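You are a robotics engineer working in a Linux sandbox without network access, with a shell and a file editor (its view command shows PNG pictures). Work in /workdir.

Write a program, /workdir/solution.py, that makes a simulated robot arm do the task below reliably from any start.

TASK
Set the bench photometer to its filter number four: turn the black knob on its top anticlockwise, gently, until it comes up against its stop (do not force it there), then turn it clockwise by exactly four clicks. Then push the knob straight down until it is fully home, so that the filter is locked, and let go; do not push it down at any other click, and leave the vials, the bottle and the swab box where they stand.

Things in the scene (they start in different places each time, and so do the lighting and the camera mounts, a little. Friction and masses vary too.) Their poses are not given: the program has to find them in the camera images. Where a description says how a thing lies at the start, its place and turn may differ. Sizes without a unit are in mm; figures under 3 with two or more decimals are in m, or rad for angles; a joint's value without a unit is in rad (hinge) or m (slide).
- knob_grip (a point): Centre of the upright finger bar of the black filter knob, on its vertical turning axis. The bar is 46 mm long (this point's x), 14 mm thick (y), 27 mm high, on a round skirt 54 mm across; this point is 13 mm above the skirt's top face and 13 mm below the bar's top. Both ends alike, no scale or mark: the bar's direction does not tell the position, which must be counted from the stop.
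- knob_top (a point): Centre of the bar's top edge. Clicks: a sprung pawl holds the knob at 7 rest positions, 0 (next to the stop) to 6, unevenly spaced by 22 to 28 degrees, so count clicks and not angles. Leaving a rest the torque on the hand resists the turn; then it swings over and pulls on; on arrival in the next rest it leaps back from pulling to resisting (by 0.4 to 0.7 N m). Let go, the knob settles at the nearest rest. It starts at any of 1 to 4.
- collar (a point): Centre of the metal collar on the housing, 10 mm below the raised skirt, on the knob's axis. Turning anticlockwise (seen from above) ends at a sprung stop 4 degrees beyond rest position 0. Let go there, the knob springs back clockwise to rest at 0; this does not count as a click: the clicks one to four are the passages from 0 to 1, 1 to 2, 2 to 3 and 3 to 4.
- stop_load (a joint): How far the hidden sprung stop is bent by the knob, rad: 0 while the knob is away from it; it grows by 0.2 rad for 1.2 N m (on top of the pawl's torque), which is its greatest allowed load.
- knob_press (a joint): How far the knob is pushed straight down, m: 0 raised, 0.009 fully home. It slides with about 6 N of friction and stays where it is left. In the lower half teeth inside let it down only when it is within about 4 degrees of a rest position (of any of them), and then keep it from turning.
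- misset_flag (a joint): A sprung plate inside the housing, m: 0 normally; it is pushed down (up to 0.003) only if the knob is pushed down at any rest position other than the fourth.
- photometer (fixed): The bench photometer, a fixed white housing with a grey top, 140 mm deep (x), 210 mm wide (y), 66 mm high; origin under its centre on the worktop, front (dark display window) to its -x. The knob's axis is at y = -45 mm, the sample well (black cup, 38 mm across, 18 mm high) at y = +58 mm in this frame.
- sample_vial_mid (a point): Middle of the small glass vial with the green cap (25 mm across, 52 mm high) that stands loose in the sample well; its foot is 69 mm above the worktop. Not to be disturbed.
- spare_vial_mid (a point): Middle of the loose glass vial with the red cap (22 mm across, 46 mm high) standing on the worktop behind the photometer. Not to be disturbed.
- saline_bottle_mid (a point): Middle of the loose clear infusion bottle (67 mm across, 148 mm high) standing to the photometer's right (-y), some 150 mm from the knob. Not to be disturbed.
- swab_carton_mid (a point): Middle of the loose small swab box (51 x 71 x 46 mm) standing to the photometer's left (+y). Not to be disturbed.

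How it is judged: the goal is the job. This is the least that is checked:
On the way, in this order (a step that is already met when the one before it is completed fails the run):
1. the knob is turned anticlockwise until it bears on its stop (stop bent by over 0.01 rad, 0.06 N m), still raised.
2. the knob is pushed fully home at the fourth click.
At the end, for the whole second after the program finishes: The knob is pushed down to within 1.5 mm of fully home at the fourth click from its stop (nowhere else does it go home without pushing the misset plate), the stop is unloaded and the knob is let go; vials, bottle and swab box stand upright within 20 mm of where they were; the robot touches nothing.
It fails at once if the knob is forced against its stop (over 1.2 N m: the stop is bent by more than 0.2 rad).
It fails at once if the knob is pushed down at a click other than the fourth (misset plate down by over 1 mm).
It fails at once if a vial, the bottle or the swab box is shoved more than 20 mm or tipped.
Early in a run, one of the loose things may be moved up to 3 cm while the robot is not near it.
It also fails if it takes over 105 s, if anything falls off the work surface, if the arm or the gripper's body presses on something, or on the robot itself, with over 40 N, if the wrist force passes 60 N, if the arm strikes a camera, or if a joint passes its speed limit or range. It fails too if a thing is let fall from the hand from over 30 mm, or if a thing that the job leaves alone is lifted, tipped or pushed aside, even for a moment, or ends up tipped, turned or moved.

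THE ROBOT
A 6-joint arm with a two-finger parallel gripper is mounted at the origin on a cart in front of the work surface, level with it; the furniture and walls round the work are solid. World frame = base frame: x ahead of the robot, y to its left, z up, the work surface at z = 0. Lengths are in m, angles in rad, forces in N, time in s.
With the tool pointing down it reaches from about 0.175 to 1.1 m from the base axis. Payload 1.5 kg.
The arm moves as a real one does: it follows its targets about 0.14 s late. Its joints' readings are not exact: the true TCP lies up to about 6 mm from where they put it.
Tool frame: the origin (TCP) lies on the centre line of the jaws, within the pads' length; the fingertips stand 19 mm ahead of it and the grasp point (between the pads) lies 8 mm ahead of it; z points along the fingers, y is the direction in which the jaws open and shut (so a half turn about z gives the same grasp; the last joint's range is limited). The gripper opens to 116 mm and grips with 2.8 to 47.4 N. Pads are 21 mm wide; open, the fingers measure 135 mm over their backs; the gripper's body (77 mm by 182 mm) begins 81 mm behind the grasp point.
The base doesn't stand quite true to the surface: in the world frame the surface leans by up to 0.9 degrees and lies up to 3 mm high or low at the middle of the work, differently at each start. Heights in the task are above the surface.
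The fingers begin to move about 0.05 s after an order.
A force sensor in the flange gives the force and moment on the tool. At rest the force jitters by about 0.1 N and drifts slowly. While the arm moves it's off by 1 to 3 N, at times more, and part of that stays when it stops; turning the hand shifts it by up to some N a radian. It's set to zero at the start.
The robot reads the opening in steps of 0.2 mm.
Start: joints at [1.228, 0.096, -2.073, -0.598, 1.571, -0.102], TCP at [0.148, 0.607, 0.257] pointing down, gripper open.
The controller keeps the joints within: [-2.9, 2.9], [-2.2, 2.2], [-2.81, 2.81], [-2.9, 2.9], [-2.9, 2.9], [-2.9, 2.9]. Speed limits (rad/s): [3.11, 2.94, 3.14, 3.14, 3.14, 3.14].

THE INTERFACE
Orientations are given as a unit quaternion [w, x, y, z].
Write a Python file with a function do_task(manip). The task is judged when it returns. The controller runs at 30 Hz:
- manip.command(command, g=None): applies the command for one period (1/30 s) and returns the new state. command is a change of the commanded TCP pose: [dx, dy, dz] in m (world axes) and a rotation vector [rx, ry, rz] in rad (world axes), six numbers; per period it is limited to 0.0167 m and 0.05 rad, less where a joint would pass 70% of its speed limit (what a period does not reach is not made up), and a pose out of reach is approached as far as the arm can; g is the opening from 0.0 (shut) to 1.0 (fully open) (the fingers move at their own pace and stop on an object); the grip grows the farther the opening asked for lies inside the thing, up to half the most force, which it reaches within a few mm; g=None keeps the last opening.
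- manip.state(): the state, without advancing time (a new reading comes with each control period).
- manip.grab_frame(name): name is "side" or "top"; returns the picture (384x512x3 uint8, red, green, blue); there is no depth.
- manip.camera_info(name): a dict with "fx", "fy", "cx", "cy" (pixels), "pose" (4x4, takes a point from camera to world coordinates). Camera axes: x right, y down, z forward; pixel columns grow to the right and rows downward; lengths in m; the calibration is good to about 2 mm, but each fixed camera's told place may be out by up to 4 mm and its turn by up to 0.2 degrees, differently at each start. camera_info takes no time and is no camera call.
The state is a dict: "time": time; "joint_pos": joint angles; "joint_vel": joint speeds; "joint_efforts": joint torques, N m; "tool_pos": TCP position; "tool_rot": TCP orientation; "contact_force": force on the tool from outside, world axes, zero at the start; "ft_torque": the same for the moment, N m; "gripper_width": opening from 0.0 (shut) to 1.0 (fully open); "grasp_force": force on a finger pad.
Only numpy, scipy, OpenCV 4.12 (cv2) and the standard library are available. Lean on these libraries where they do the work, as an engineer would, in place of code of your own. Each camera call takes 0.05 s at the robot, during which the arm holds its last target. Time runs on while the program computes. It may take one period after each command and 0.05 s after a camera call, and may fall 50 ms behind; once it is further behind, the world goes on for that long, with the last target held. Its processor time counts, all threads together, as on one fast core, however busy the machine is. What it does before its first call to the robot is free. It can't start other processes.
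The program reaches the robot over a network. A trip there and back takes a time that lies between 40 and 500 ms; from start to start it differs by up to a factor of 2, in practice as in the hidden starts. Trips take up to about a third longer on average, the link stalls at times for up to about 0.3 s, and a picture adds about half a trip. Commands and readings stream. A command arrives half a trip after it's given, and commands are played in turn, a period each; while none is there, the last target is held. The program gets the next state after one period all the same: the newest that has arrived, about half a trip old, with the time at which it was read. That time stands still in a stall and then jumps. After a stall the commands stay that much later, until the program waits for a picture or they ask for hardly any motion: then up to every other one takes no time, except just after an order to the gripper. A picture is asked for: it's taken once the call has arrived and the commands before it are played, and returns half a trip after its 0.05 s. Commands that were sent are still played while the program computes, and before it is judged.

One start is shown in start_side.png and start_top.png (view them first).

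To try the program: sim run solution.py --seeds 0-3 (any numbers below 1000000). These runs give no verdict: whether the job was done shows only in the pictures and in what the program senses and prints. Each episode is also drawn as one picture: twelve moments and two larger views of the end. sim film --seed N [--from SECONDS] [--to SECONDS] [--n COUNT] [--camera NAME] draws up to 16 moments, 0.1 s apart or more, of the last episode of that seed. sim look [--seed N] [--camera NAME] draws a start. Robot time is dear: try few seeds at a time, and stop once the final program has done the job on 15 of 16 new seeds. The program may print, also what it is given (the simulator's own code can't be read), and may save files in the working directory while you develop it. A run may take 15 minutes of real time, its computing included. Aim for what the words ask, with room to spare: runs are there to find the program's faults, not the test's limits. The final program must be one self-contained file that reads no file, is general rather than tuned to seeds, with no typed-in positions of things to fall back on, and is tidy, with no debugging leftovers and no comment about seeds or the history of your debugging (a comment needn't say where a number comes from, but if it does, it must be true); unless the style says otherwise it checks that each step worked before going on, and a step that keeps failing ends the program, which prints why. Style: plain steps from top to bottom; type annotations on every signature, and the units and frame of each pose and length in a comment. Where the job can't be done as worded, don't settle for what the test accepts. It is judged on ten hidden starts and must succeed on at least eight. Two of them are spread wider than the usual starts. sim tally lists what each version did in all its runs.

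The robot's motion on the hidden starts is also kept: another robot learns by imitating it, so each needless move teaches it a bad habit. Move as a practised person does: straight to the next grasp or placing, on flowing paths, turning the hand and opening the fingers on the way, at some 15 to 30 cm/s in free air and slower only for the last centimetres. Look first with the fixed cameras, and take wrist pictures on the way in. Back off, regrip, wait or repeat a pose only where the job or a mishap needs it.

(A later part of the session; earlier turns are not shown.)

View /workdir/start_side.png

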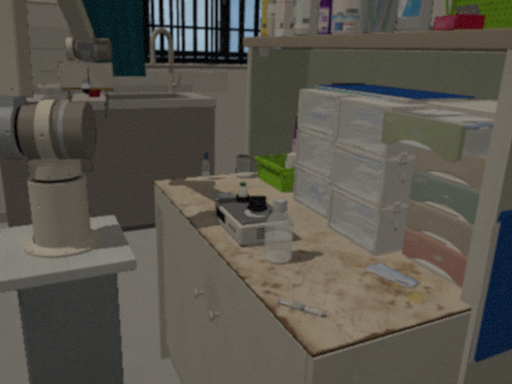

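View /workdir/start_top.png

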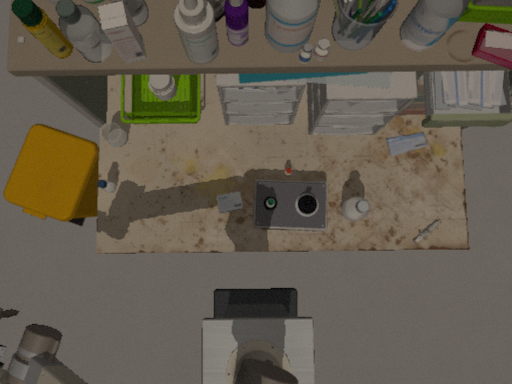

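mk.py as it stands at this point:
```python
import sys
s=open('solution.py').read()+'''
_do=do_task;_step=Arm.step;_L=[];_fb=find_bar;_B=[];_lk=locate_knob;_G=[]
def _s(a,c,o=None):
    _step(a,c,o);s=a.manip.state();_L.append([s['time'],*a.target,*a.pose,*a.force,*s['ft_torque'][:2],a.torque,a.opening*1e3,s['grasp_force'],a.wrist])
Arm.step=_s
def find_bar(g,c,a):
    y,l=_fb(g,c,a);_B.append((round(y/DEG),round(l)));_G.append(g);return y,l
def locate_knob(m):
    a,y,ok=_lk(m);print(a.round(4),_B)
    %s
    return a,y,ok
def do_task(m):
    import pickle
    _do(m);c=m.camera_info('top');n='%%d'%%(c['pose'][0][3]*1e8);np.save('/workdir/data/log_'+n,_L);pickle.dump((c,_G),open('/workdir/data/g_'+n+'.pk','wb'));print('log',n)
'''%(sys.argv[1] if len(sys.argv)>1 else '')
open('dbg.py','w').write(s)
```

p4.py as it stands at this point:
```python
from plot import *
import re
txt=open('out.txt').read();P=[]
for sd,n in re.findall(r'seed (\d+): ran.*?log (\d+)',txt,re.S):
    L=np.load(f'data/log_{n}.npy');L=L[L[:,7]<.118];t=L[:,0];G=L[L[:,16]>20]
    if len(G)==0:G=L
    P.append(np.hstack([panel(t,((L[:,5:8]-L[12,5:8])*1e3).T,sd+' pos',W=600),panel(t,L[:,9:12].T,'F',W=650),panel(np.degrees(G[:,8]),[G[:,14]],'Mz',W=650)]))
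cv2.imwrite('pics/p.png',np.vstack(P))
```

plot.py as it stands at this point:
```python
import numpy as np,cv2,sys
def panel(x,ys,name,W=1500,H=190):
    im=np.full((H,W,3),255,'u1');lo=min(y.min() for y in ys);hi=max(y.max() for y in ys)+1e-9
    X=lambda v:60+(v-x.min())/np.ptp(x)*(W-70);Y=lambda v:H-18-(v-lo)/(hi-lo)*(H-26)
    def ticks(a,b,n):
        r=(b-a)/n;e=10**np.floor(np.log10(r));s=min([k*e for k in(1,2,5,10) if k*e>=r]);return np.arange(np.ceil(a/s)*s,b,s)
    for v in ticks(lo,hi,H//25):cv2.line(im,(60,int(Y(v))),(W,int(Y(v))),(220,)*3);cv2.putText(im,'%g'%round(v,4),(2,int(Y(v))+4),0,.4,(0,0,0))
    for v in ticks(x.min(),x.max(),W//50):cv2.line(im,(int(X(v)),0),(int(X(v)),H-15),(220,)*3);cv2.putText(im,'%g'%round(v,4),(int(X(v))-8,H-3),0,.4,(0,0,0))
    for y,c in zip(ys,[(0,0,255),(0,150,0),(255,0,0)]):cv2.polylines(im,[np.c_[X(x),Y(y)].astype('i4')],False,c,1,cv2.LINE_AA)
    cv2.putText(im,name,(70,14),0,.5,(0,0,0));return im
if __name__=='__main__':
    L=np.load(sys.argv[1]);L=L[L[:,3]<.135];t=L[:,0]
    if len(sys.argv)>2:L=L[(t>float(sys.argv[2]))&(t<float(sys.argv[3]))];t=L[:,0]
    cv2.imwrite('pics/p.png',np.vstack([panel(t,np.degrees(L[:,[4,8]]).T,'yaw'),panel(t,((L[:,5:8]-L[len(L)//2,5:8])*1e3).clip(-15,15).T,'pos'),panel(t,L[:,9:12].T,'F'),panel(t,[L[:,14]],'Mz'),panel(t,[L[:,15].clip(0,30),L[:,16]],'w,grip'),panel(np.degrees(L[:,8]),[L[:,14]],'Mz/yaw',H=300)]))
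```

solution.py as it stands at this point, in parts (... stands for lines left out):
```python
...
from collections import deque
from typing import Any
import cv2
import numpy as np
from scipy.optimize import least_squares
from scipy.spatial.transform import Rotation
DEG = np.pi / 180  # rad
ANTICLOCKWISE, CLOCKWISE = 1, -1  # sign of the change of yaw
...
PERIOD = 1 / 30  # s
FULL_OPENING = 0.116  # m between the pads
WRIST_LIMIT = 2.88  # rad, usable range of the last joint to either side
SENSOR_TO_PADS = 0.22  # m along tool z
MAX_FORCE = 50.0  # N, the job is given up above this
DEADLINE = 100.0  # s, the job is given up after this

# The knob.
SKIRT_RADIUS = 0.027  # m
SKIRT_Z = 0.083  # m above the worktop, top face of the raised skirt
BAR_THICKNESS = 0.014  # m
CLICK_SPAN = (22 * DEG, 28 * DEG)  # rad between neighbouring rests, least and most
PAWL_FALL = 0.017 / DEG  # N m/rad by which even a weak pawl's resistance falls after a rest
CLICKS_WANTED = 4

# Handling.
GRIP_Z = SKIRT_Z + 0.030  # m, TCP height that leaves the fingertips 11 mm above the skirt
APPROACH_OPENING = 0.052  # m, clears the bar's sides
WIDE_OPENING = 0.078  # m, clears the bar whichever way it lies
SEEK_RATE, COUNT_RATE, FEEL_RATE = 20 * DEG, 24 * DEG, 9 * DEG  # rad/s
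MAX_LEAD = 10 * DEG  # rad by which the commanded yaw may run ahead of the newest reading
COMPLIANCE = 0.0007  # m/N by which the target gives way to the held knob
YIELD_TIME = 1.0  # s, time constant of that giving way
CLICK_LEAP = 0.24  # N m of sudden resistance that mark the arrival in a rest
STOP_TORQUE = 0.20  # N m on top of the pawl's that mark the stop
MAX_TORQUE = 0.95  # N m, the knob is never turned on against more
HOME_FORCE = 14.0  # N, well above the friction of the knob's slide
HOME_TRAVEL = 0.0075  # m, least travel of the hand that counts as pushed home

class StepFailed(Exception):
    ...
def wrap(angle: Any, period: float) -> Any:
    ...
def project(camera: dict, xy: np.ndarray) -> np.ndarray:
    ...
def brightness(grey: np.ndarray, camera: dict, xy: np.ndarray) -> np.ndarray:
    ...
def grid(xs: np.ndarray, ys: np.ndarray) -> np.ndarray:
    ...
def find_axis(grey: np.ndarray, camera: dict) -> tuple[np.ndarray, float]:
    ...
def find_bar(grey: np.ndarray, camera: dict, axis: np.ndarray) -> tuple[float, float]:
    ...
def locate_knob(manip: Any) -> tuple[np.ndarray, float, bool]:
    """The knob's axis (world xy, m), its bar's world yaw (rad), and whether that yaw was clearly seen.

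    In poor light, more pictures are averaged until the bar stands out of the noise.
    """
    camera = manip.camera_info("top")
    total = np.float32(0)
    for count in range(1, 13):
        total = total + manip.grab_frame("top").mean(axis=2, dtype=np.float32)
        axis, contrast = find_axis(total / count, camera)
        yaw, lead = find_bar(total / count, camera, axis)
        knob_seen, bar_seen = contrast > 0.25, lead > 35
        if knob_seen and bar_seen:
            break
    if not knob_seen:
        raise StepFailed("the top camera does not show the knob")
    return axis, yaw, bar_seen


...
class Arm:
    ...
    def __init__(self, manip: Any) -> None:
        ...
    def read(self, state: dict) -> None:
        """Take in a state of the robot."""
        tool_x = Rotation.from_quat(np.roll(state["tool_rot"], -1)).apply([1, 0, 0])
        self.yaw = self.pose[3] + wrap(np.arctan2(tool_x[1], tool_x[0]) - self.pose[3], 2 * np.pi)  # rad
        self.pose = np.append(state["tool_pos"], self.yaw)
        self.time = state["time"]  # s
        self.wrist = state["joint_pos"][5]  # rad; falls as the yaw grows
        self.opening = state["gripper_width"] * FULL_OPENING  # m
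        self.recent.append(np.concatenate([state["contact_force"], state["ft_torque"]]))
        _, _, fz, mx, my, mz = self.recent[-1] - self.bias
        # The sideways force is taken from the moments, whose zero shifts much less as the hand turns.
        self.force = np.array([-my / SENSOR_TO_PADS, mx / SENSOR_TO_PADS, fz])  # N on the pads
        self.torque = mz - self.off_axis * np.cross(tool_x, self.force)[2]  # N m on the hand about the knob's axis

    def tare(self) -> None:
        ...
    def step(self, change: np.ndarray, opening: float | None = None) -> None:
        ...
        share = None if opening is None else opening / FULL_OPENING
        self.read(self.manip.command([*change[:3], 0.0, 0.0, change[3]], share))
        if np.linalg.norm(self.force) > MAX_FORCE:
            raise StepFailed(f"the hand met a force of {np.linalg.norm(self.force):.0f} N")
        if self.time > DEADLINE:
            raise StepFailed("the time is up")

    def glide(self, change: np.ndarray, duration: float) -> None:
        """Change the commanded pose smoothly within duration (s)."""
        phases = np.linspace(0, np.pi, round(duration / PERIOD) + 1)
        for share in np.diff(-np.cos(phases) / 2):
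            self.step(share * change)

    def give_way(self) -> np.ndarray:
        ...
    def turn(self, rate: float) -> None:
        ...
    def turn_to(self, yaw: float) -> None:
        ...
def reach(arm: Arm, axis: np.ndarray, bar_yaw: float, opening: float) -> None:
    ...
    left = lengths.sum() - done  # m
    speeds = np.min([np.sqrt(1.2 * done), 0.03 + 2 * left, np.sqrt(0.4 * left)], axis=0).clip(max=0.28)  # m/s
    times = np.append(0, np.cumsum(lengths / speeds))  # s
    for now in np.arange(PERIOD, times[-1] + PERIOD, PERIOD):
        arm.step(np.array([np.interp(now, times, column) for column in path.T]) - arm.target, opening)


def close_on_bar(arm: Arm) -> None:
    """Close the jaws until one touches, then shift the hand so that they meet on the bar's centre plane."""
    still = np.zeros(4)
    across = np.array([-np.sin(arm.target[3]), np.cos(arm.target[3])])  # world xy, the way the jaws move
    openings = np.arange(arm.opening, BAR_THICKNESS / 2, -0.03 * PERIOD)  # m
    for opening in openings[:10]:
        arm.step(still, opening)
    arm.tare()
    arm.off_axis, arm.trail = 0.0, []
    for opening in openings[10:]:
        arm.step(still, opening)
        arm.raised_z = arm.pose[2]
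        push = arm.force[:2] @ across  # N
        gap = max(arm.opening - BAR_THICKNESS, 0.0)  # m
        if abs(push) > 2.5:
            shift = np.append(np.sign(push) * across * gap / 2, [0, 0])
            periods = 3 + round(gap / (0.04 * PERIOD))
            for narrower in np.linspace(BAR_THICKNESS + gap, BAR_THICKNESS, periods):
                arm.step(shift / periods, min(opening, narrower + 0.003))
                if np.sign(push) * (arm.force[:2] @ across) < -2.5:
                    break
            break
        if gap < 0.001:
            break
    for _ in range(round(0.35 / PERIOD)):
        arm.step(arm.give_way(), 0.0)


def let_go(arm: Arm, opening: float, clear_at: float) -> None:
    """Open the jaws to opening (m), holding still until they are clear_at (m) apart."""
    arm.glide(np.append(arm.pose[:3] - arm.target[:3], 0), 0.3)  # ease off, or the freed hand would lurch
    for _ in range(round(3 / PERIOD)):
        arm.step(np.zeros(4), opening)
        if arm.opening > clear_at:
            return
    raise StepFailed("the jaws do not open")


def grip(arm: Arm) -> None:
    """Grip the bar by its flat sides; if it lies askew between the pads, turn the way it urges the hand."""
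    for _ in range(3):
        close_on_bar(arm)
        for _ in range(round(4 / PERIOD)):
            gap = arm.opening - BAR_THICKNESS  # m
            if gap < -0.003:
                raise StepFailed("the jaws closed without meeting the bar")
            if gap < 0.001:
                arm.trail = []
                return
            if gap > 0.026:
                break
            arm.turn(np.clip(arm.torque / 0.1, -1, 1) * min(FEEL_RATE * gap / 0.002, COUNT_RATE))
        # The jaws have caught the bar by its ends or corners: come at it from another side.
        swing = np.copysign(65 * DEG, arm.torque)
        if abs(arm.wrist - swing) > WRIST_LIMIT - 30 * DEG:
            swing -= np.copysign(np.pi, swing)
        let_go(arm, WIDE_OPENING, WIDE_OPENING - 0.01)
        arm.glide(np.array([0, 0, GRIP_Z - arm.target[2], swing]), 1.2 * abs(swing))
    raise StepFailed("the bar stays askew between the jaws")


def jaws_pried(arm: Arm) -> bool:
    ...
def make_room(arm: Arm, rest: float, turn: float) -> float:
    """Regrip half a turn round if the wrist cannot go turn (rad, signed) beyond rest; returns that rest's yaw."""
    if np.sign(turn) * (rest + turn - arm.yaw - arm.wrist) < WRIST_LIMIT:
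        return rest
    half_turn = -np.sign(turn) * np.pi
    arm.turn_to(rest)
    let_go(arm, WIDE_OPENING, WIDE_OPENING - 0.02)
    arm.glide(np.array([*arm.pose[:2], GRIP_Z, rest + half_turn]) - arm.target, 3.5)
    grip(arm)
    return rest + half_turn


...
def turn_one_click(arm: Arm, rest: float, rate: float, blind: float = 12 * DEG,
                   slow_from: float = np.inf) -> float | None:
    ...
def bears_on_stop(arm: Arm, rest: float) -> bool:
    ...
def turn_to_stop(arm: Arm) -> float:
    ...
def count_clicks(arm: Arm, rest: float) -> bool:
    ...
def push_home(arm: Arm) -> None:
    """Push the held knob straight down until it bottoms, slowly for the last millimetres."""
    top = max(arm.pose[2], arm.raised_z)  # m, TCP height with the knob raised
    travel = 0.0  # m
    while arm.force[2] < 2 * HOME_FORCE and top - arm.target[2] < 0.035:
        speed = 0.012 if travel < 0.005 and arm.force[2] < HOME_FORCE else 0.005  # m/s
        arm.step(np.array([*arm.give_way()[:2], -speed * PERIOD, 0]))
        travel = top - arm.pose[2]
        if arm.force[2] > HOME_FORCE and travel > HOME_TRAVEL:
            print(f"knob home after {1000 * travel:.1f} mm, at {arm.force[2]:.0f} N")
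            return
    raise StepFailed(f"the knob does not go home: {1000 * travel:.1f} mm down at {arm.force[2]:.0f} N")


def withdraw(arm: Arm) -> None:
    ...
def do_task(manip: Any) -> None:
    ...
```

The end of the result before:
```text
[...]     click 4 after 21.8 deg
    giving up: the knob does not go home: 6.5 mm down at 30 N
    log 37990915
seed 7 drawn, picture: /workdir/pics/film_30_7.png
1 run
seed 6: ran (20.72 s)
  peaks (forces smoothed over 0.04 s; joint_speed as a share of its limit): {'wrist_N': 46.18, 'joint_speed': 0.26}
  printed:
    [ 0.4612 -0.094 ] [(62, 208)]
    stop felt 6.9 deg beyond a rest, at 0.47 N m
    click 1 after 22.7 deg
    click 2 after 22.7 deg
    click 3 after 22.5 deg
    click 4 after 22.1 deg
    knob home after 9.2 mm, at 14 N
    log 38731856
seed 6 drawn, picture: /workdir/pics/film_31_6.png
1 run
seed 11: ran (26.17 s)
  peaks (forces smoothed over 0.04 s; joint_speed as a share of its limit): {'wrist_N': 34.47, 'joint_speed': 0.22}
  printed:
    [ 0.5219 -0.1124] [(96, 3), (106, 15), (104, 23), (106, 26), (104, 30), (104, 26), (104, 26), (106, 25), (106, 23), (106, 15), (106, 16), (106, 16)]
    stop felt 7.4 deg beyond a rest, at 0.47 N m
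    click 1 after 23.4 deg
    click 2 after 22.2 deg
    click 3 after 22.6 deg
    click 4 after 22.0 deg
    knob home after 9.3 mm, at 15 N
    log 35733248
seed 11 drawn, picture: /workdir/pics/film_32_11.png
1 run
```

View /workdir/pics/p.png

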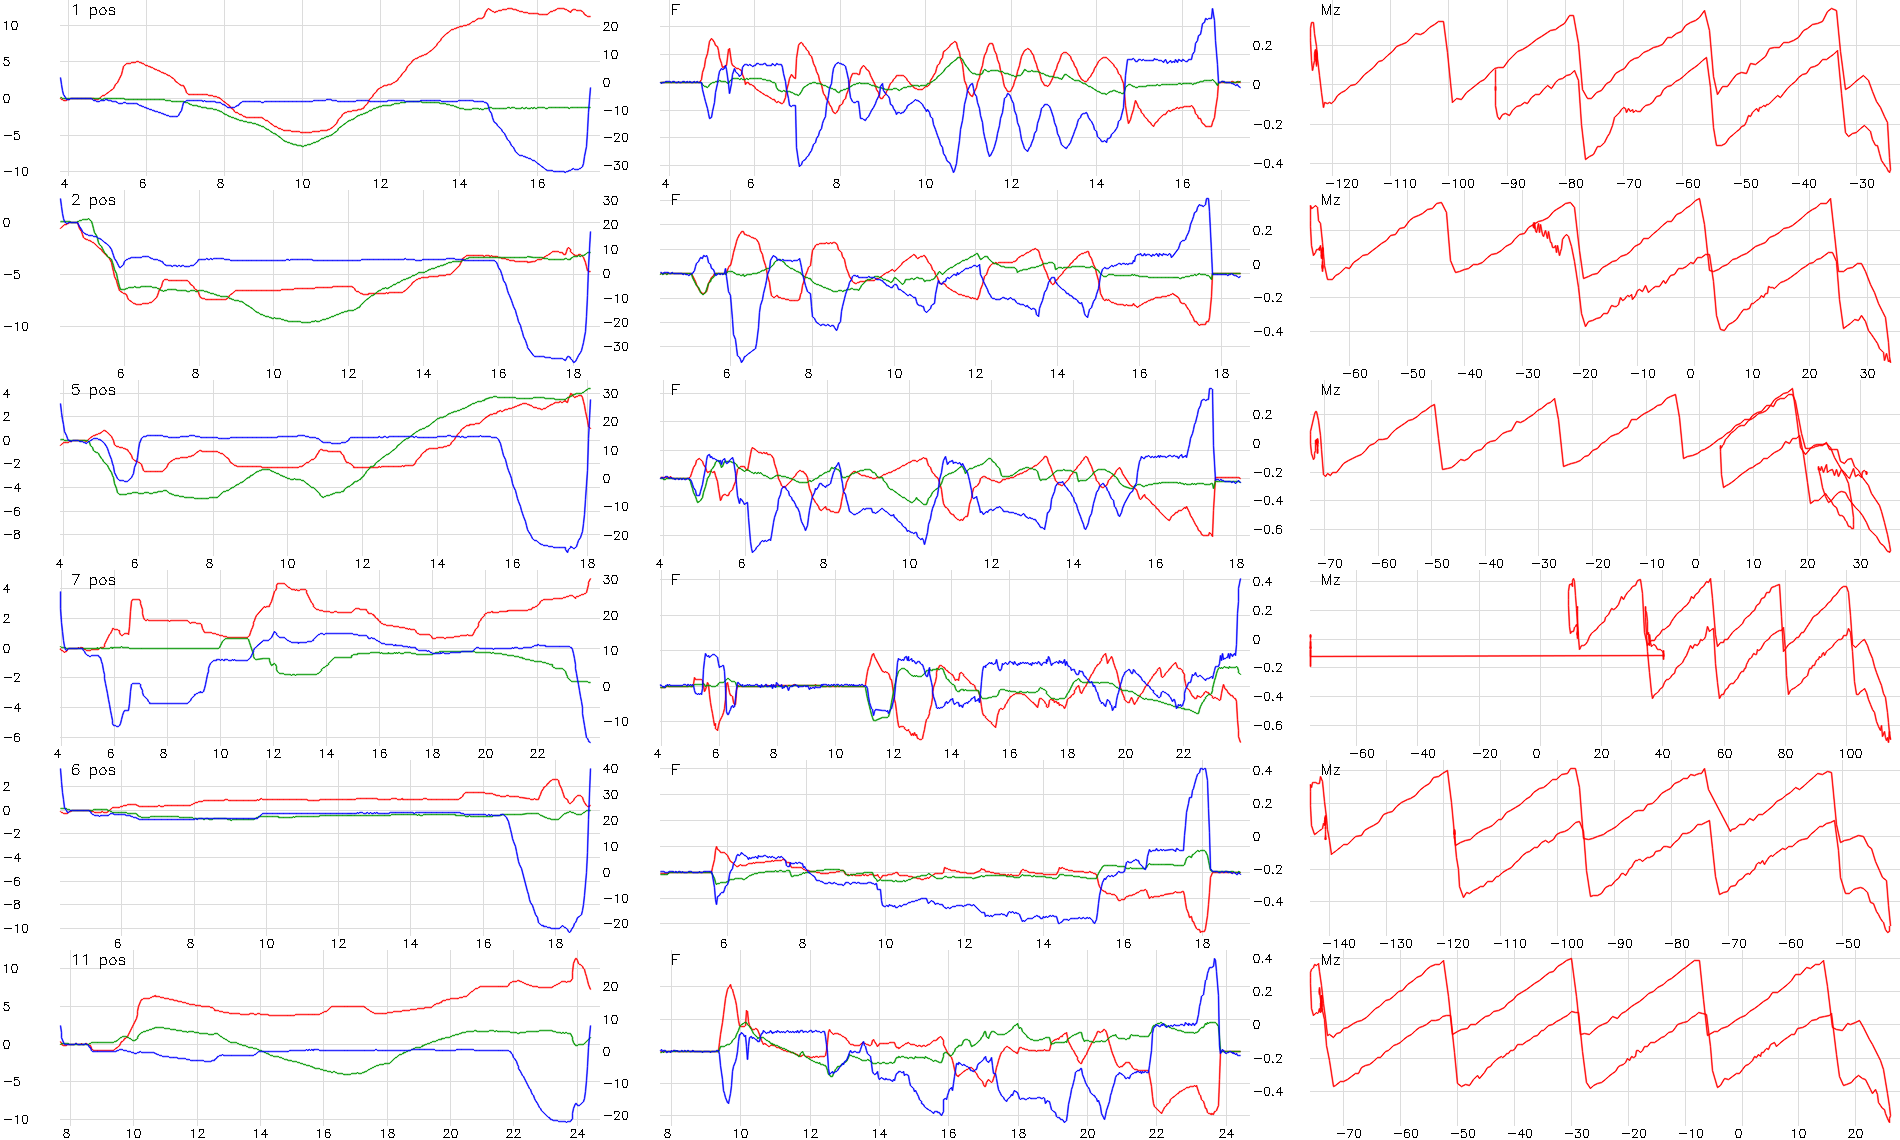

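```bash
cd /workdir; cat > ed.py <<'E'
s=open('solution.py').read()
def rep(a,b):
    global s
    assert s.count(a)==1,a
    s=s.replace(a,b)
def sec(a,b,t):
    global s
    s=s[:s.index(a)]+t+s[s.index(b):]
def save():open('solution.py','w').write(s)
E
python3 - <<'E'
from ed import *
sec("def close_on_bar","def grip(",'''def close_on_bar(arm: Arm) -> None:
    """Close the jaws; if one touches early, ease it off the bar and shift the hand to the bar's centre plane."""
    across = np.array([-np.sin(arm.target[3]), np.cos(arm.target[3]), 0, 0])  # the way the jaws move
    closing = 0.028 * PERIOD  # m per period
    opening = arm.opening  # m
    for _ in range(10):
        opening -= closing
        arm.step(np.zeros(4), opening)
    arm.tare()
    arm.off_axis, arm.trail = 0.0, []
    shifts = 0
    while opening > BAR_THICKNESS / 2:
        opening -= closing
        arm.step(np.zeros(4), opening)
        push = arm.force @ across[:3]  # N
        gap = arm.opening - BAR_THICKNESS  # m
        if arm.squeeze < 2.0:
            arm.raised_z = arm.pose[2]
        if arm.squeeze > abs(push) / 2 + 5.0:  # both jaws bear
            break
        if abs(push) > 2.5 and gap > 0.005 and shifts < 2:
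            shift = (arm.pose - arm.target) @ across + np.copysign(min(gap / 2, 0.007), push)  # m
            opening = arm.opening + 0.001
            arm.glide(shift * across, 0.4, opening)
            shifts += 1
    for _ in range(6):
        arm.step(arm.give_way(), 0.0)


def let_go(arm: Arm, opening: float, clear_at: float) -> None:
    """Open the jaws to opening (m), holding still until they are clear_at (m) apart."""
    arm.glide(np.append(arm.pose[:3] - arm.target[:3], 0), 0.13)  # ease off, or the freed hand would lurch
    for _ in range(round(3 / PERIOD)):
        arm.step(np.zeros(4), opening)
        if arm.opening > clear_at:
            return
    raise StepFailed("the jaws do not open")


def swing_round(arm: Arm, yaw: float) -> None:
    """Leave the knob raised, and swing the open jaws round it to yaw (rad)."""
    for _ in range(round(2 / PERIOD)):
        if arm.pose[2] > arm.raised_z - 0.0007:
            break
        arm.step(arm.give_way())
    let_go(arm, WIDE_OPENING, WIDE_OPENING - 0.02)
    swing = yaw - arm.target[3]  # rad
    arm.glide(np.array([0, 0, GRIP_Z - arm.target[2], swing]), 1.15 * abs(swing))


''')
rep('''        let_go(arm, WIDE_OPENING, WIDE_OPENING - 0.01)
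        arm.glide(np.array([0, 0, GRIP_Z - arm.target[2], swing]), 1.2 * abs(swing))
''','''        swing_round(arm, arm.yaw + swing)
''')
rep('''    let_go(arm, WIDE_OPENING, WIDE_OPENING - 0.02)
    arm.glide(np.array([*arm.pose[:2], GRIP_Z, rest + half_turn]) - arm.target, 3.5)
''','''    swing_round(arm, rest + half_turn)
''')
rep('''duration: float) -> None:
        """Change the commanded pose smoothly within duration (s)."""''','''duration: float, opening: float | None = None) -> None:
        """Change the commanded pose smoothly within duration (s); opening is in m, None keeps it."""''')
rep("self.step(share * change)","self.step(share * change, opening)")
rep('''        self.recent.append''','''        self.squeeze = state["grasp_force"]  # N
        self.recent.append''')
rep("YIELD_TIME = 1.0","YIELD_TIME = 1.5");rep("3 * sag","4 * sag")
rep("SKIRT_Z = 0.083","SKIRT_Z = 0.084")
rep("speed = 0.012 if travel < 0.005 and arm.force[2] < HOME_FORCE else 0.005","speed = 0.012 if travel < 0.004 and top - arm.target[2] < 0.01 else 0.004")
rep("range(1, 13)","range(1, 9)")
rep('''        knob_seen, bar_seen = contrast > 0.25, lead > 35
        if knob_seen and bar_seen:''','''        knob_seen, bar_seen = contrast > 0.25, lead > 35
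        if knob_seen and (bar_seen or count >= 4 and lead > 15):''')
save()
E
python3 mk.py; cat >> dbg.py <<'E'
_w=withdraw
def withdraw(arm):
    z=arm.pose[2];let_go(arm,.034,.022)
    for i in range(15):arm.step(np.zeros(4))
    arm.tare();arm.step(np.zeros(4))
    while arm.force[2]<3 and z-arm.pose[2]<.025:arm.step(np.array([0,0,-.007/30,0]))
    print('CLEAR',round((z-arm.pose[2])*1e3,1),'skirt at tcp',round(arm.pose[2]*1e3+9,1));arm.glide(np.array([0,0,.06,0]),.6)
E
sim run dbg.py --seeds 6-13 > out.txt; grep -v -e click -e drawn -e printed -e log out.txt; python3 p4.py
```

View /workdir/pics/p.png

```text
seed 6: ran (22.77 s)
  peaks (forces smoothed over 0.04 s; joint_speed as a share of its limit): {'wrist_N': 53.61, 'joint_speed': 0.26}
    [ 0.4611 -0.094 ] [(62, 208)]
    stop felt 7.0 deg beyond a rest, at 0.49 N m
    knob home after 9.2 mm, at 14 N
    CLEAR 3.2 skirt at tcp 111.3
    giving up: the hand met a force of 52 N
seed 7: ran (23.51 s)
  peaks (forces smoothed over 0.04 s; joint_speed as a share of its limit): {'wrist_N': 27.63, 'joint_speed': 0.19}
    [0.5285 0.0657] [(20, 127)]
    stop felt 7.4 deg beyond a rest, at 0.52 N m
    knob home after 9.3 mm, at 14 N
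    CLEAR 3.4 skirt at tcp 111.1
seed 8: ran (21.15 s)
  peaks (forces smoothed over 0.04 s; joint_speed as a share of its limit): {'wrist_N': 29.86, 'joint_speed': 0.19}
    [0.5189 0.0705] [(128, 514)]
    stop felt 7.1 deg beyond a rest, at 0.51 N m
    knob home after 9.1 mm, at 15 N
    CLEAR 5.5 skirt at tcp 108.6
seed 9: ran (19.91 s)
  peaks (forces smoothed over 0.04 s; joint_speed as a share of its limit): {'wrist_N': 33.24, 'joint_speed': 0.25}
    [ 0.4481 -0.1715] [(108, 164)]
    stop felt 7.2 deg beyond a rest, at 0.50 N m
    knob home after 8.8 mm, at 15 N
    CLEAR 5.1 skirt at tcp 109.5
seed 10: ran (20.96 s)
  peaks (forces smoothed over 0.04 s; joint_speed as a share of its limit): {'wrist_N': 28.68, 'joint_speed': 0.22}
    [ 0.476  -0.0438] [(50, 98)]
    stop felt 7.3 deg beyond a rest, at 0.53 N m
    knob home after 9.2 mm, at 15 N
    CLEAR 3.9 skirt at tcp 110.3
seed 11: ran (26.73 s)
  peaks (forces smoothed over 0.04 s; joint_speed as a share of its limit): {'wrist_N': 29.07, 'joint_speed': 0.22}
    [ 0.5217 -0.1122] [(94, 3), (106, 15), (106, 23), (106, 26)]
    stop felt 7.8 deg beyond a rest, at 0.53 N m
    knob home after 9.2 mm, at 15 N
    CLEAR 7.9 skirt at tcp 106.8
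seed 12: ran (23.07 s)
  peaks (forces smoothed over 0.04 s; joint_speed as a share of its limit): {'wrist_N': 34.51, 'joint_speed': 0.23}
    [0.4414 0.0087] [(124, 286)]
    stop felt 7.6 deg beyond a rest, at 0.56 N m
    knob home after 9.3 mm, at 15 N
    CLEAR 5.9 skirt at tcp 108.8
seed 13: ran (23.34 s)
  peaks (forces smoothed over 0.04 s; joint_speed as a share of its limit): {'wrist_N': 28.79, 'joint_speed': 0.26}
    [0.5387 0.1024] [(90, 353)]
    stop felt 7.2 deg beyond a rest, at 0.41 N m
    knob home after 9.2 mm, at 15 N
    CLEAR 5.0 skirt at tcp 109.4
8 run
```

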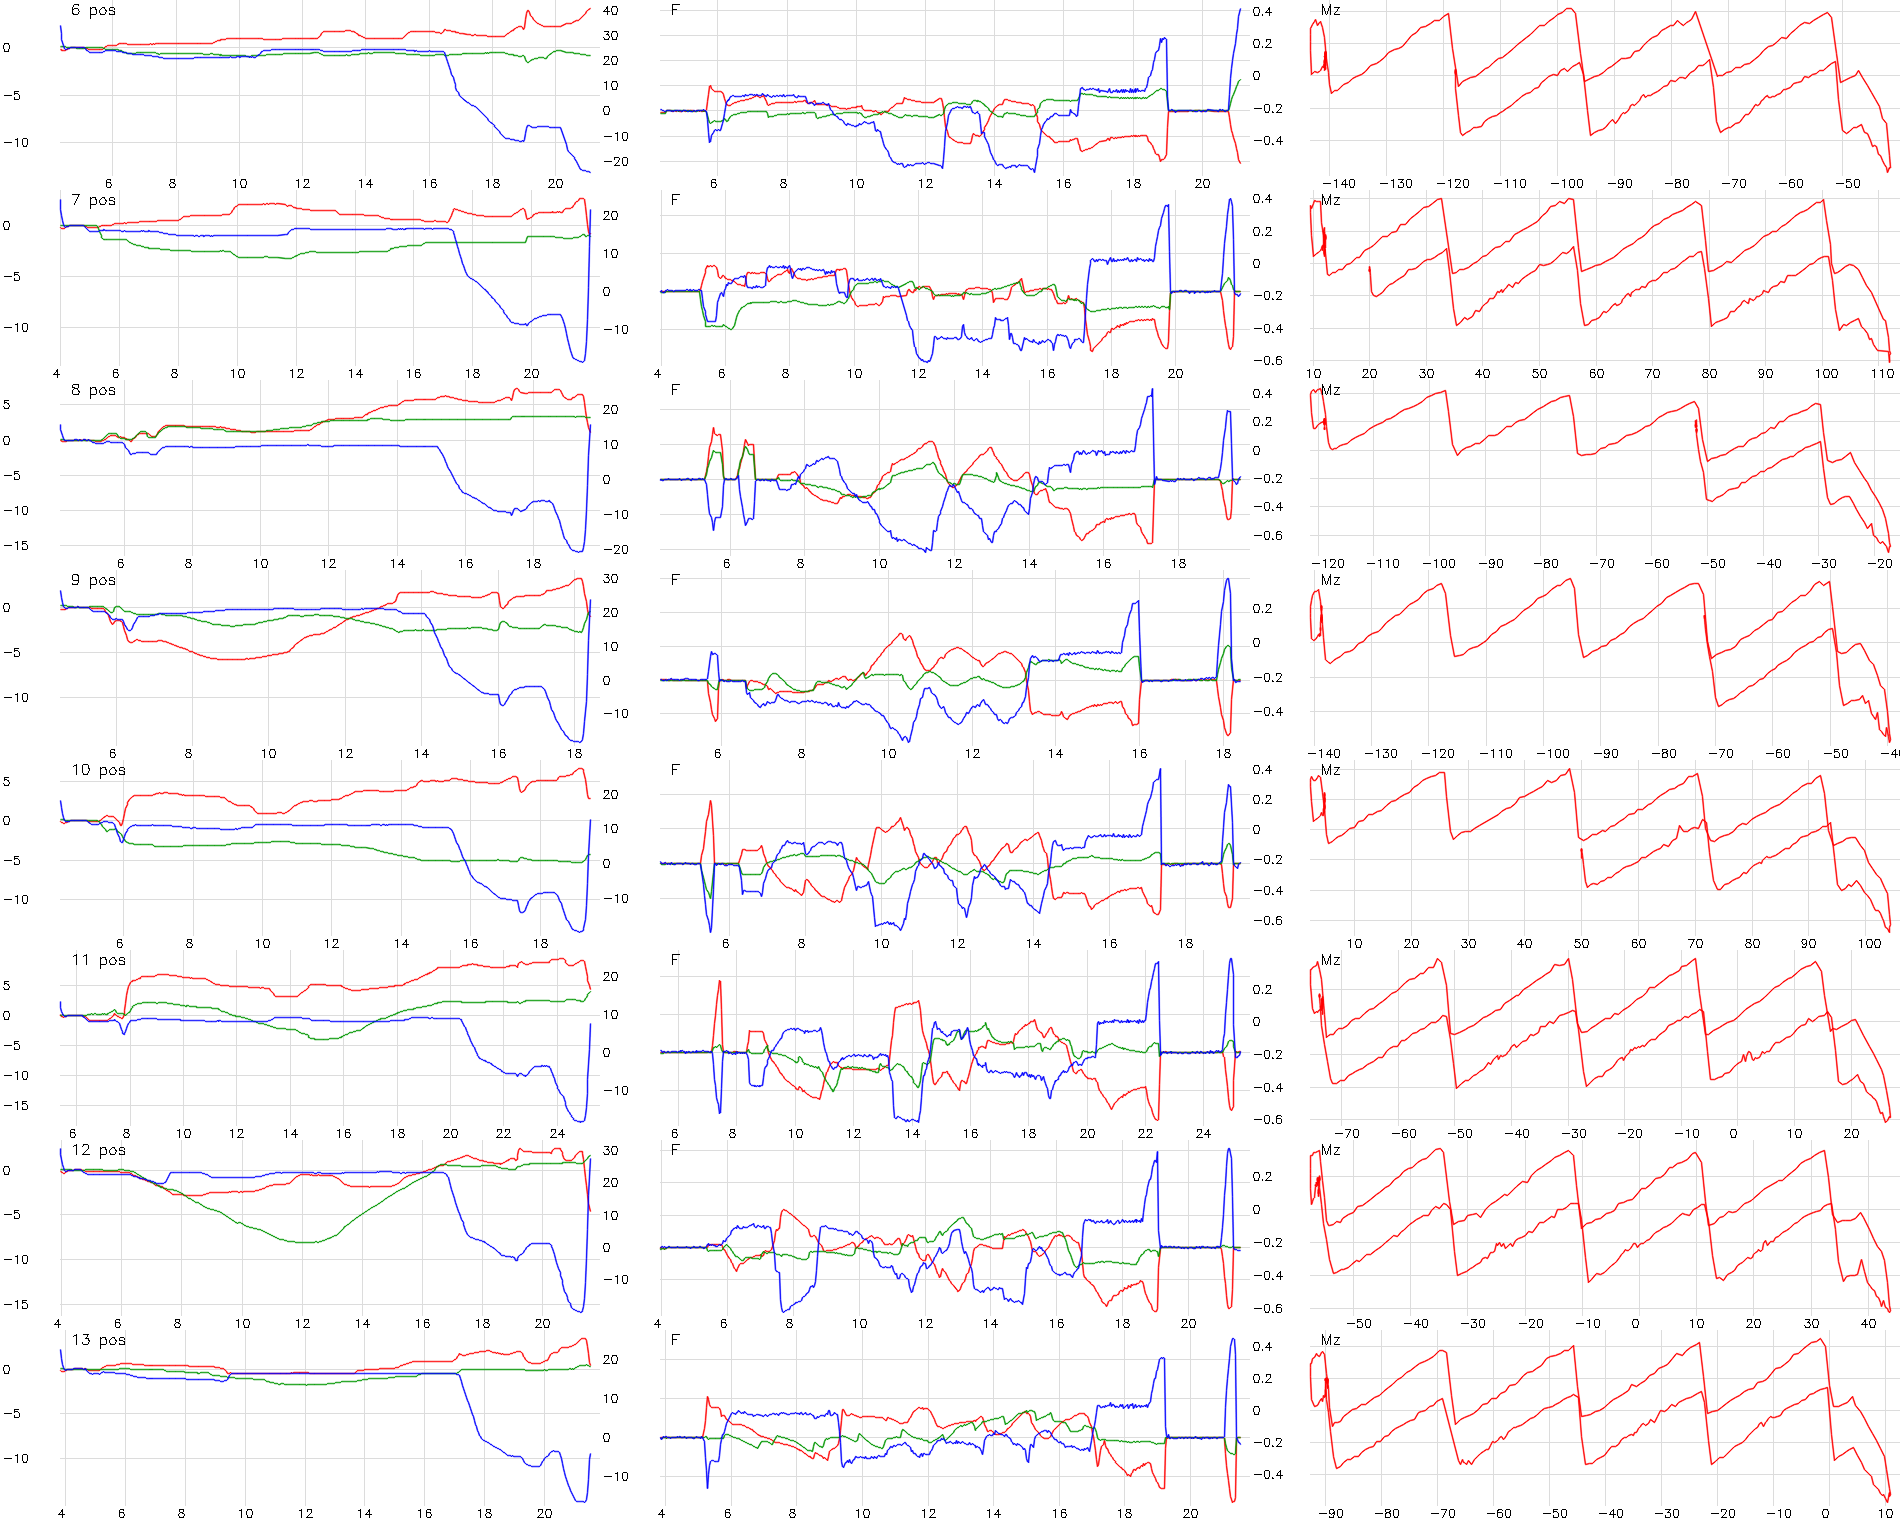

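```bash
cd /workdir; python3 - <<'E'
from ed import *
rep("SKIRT_Z = 0.084","SKIRT_Z = 0.089")
rep("SKIRT_Z + 0.030  # m, TCP height that leaves the fingertips 11 mm","SKIRT_Z + 0.029  # m, TCP height that leaves the fingertips about 10 mm")
rep("    arm.glide(np.append(arm.pose[:3] - arm.target[:3], 0), 0.13)  # ease off, or the freed hand would lurch\n","    # Ease off first, or the freed hand would lurch; not quite all the way, so that the knob is not lifted.\n    arm.glide(np.append(arm.pose[:3] - [0, 0, 0.0015] - arm.target[:3], 0), 0.13)\n")
rep("gap > 0.005 and","gap > 0.005 * (shifts + 1) and")
save()
E
python3 mk.py "global WRIST_LIMIT; WRIST_LIMIT=1.98"; sim run dbg.py --seeds 7-7 > out.txt; sim run dbg.py --seeds 13-13 >> out.txt
python3 mk.py "y+=85*DEG;ok=False"; sim run dbg.py --seeds 10-10 >> out.txt
python3 mk.py "y-=45*DEG;ok=False"; sim run dbg.py --seeds 9-9 >> out.txt
python3 mk.py; for s in 58 71 56 97; do sim run dbg.py --seeds $s-$s >> out.txt; done;  grep -v -e drawn -e printed -e log -e '^1 run' out.txt; python3 p4.py
```

View /workdir/pics/p.png

```text
seed 7: ran (38.34 s)
  peaks (forces smoothed over 0.04 s; joint_speed as a share of its limit): {'wrist_N': 24.31, 'joint_speed': 0.43}
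    [0.5278 0.0654] [(20, 117)]
    stop felt 7.4 deg beyond a rest, at 0.52 N m
    click 1 after 22.7 deg
    click 2 after 22.9 deg
    click 3 after 22.5 deg
    click 4 after 22.0 deg
    knob home after 8.8 mm, at 14 N
seed 13: ran (21.7 s)
  peaks (forces smoothed over 0.04 s; joint_speed as a share of its limit): {'wrist_N': 27.87, 'joint_speed': 0.26}
    [0.5383 0.1019] [(90, 354)]
    stop felt 7.1 deg beyond a rest, at 0.42 N m
    click 1 after 22.8 deg
    click 2 after 22.7 deg
    click 3 after 22.5 deg
    click 4 after 21.9 deg
    knob home after 9.2 mm, at 14 N
seed 10: ran (34.56 s)
  peaks (forces smoothed over 0.04 s; joint_speed as a share of its limit): {'wrist_N': 26.03, 'joint_speed': 0.43}
    [ 0.4757 -0.0437] [(50, 98)]
    stop felt 7.2 deg beyond a rest, at 0.46 N m
    click 1 after 22.7 deg
    click 2 after 22.4 deg
    click 3 after 22.7 deg
    click 4 after 21.9 deg
    knob home after 9.3 mm, at 15 N
seed 9: ran (34.01 s)
  peaks (forces smoothed over 0.04 s; joint_speed as a share of its limit): {'wrist_N': 30.25, 'joint_speed': 0.43}
    [ 0.4478 -0.1707] [(108, 165)]
    giving up: the bar stays askew between the jaws
seed 58: ran (20.09 s)
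  peaks (forces smoothed over 0.04 s; joint_speed as a share of its limit): {'wrist_N': 22.25, 'joint_speed': 0.17}
    [0.5785 0.1337] [(0, 18), (4, 34), (4, 34), (2, 51)]
    stop felt 6.8 deg beyond a rest, at 0.40 N m
    click 1 after 23.6 deg
    click 2 after 22.3 deg
    click 3 after 22.4 deg
    click 4 after 22.0 deg
    knob home after 9.1 mm, at 14 N
seed 71: ran (21.06 s)
  peaks (forces smoothed over 0.04 s; joint_speed as a share of its limit): {'wrist_N': 30.9, 'joint_speed': 0.21}
    [ 0.5059 -0.0169] [(100, 2), (18, 12), (18, 30), (18, 38)]
    stop felt 7.1 deg beyond a rest, at 0.41 N m
    click 1 after 23.4 deg
    click 2 after 22.5 deg
    click 3 after 22.5 deg
    click 4 after 21.7 deg
    knob home after 9.0 mm, at 15 N
seed 56: ran (23.47 s)
  peaks (forces smoothed over 0.04 s; joint_speed as a share of its limit): {'wrist_N': 32.08, 'joint_speed': 0.22}
    [ 0.5136 -0.1325] [(144, 16), (138, 18), (140, 10), (138, 14), (140, 15), (140, 25)]
    stop felt 7.5 deg beyond a rest, at 0.49 N m
    click 1 after 22.9 deg
    click 2 after 22.6 deg
    click 3 after 22.6 deg
    click 4 after 22.1 deg
    knob home after 8.7 mm, at 14 N
seed 97: ran (20.43 s)
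  peaks (forces smoothed over 0.04 s; joint_speed as a share of its limit): {'wrist_N': 20.84, 'joint_speed': 0.19}
    [0.5567 0.0179] [(24, 2), (6, 4), (90, 3), (176, 2), (174, 11), (174, 13), (174, 23)]
    stop felt 7.0 deg beyond a rest, at 0.46 N m
    click 1 after 23.2 deg
    click 2 after 22.4 deg
    click 3 after 22.3 deg
    click 4 after 22.1 deg
    knob home after 9.2 mm, at 15 N
```

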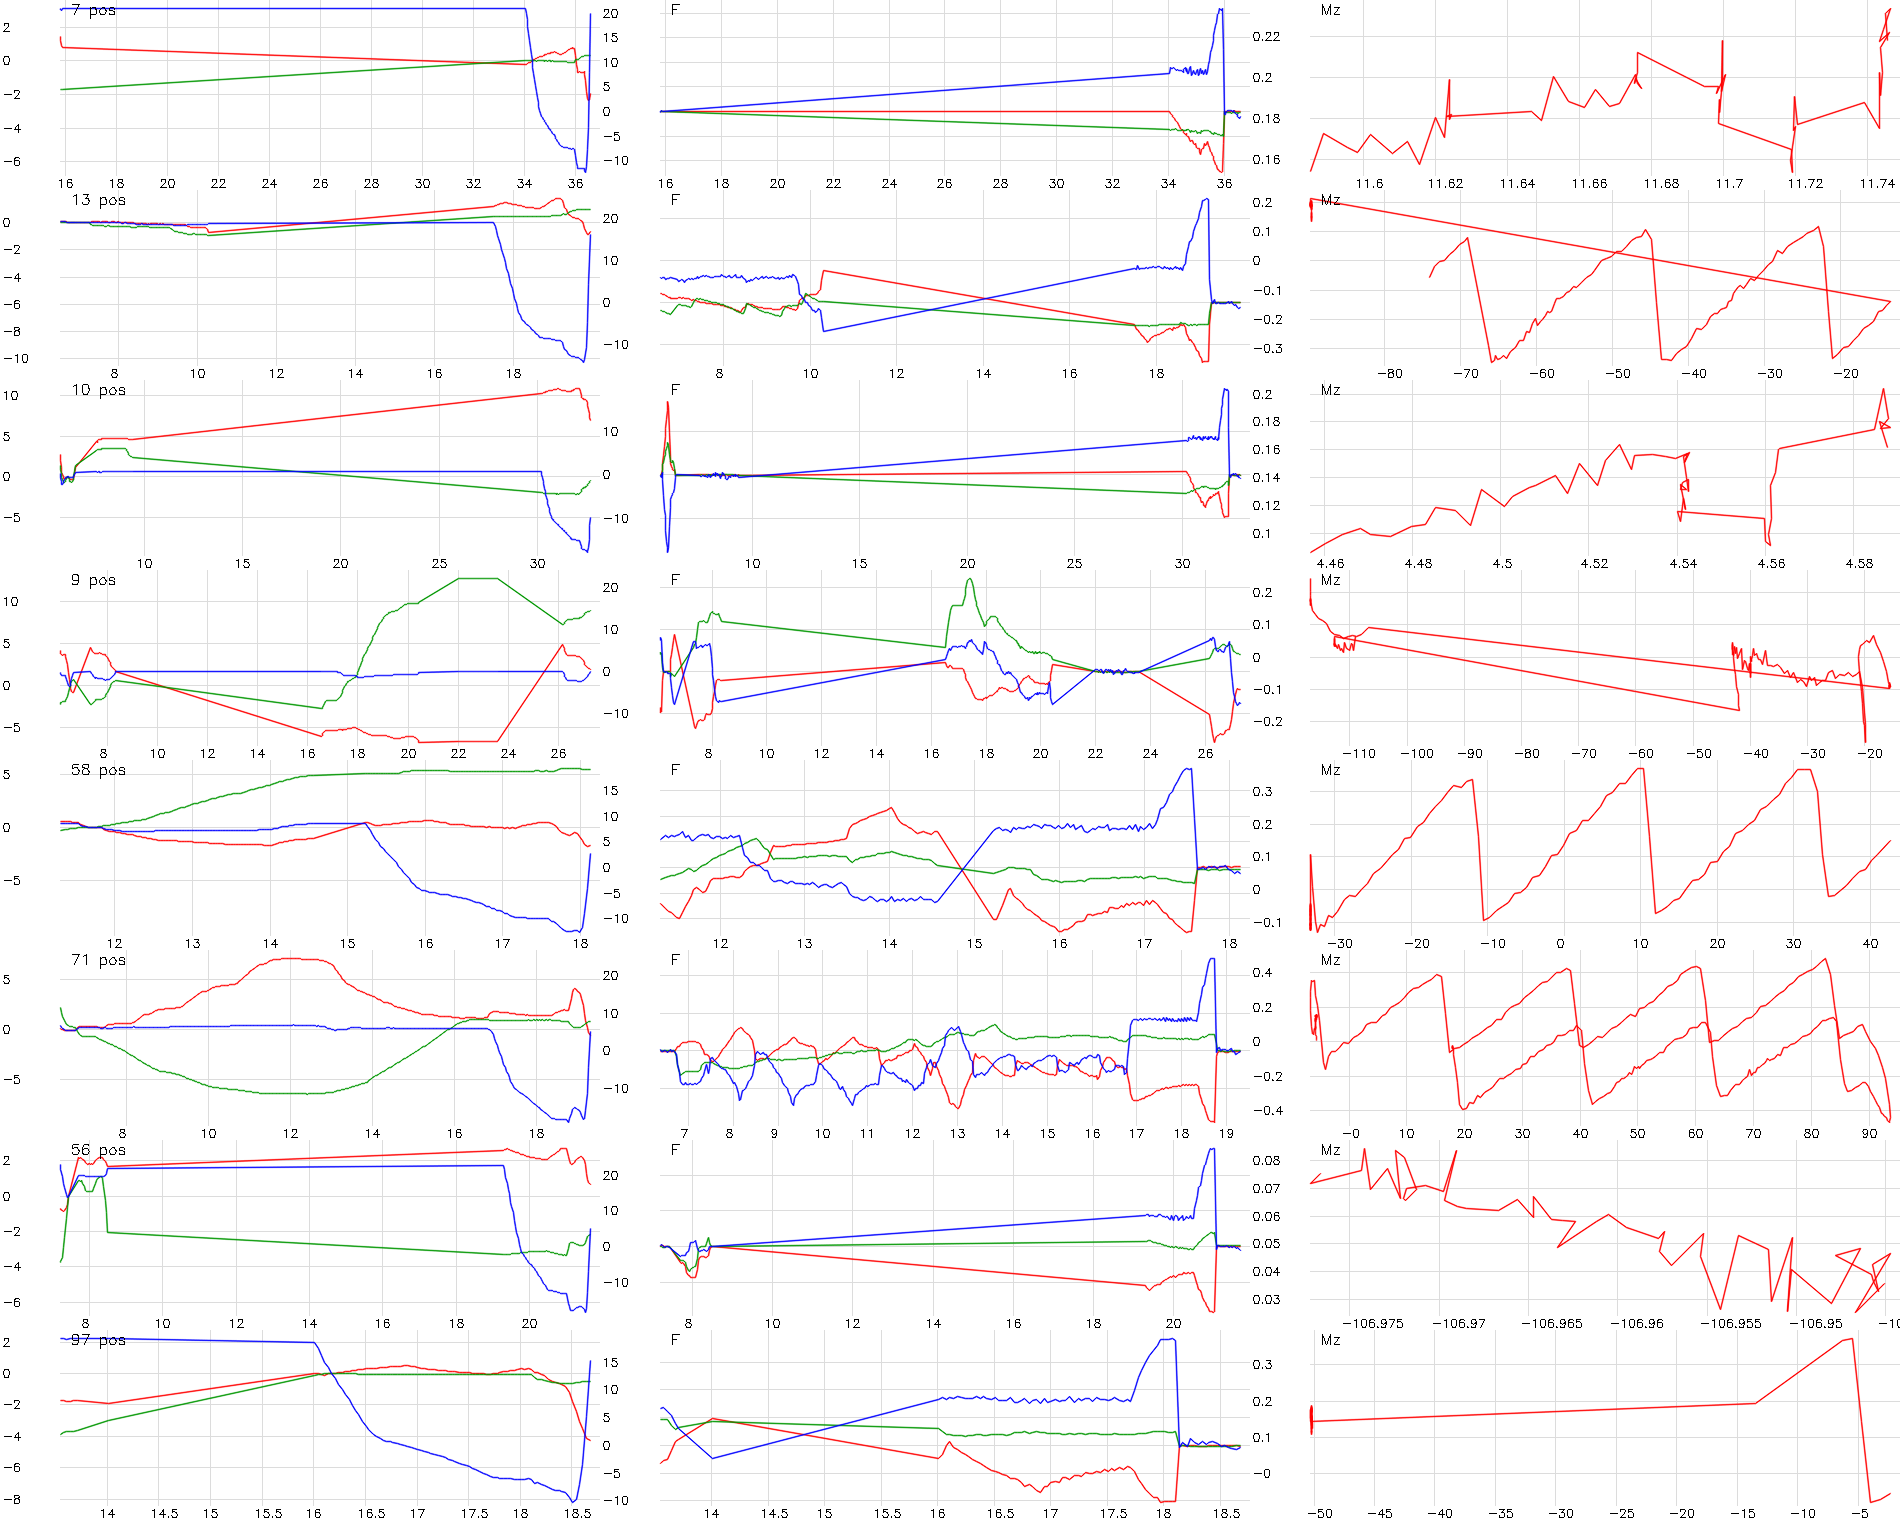

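```bash
cd /workdir; sed -i 's/<.118/<.124/' p4.py; sed -i 's/clip(0,30)/clip(0,60)/' plot.py; python3 plot.py data/log_37407317.npy
```

View /workdir/pics/p.png

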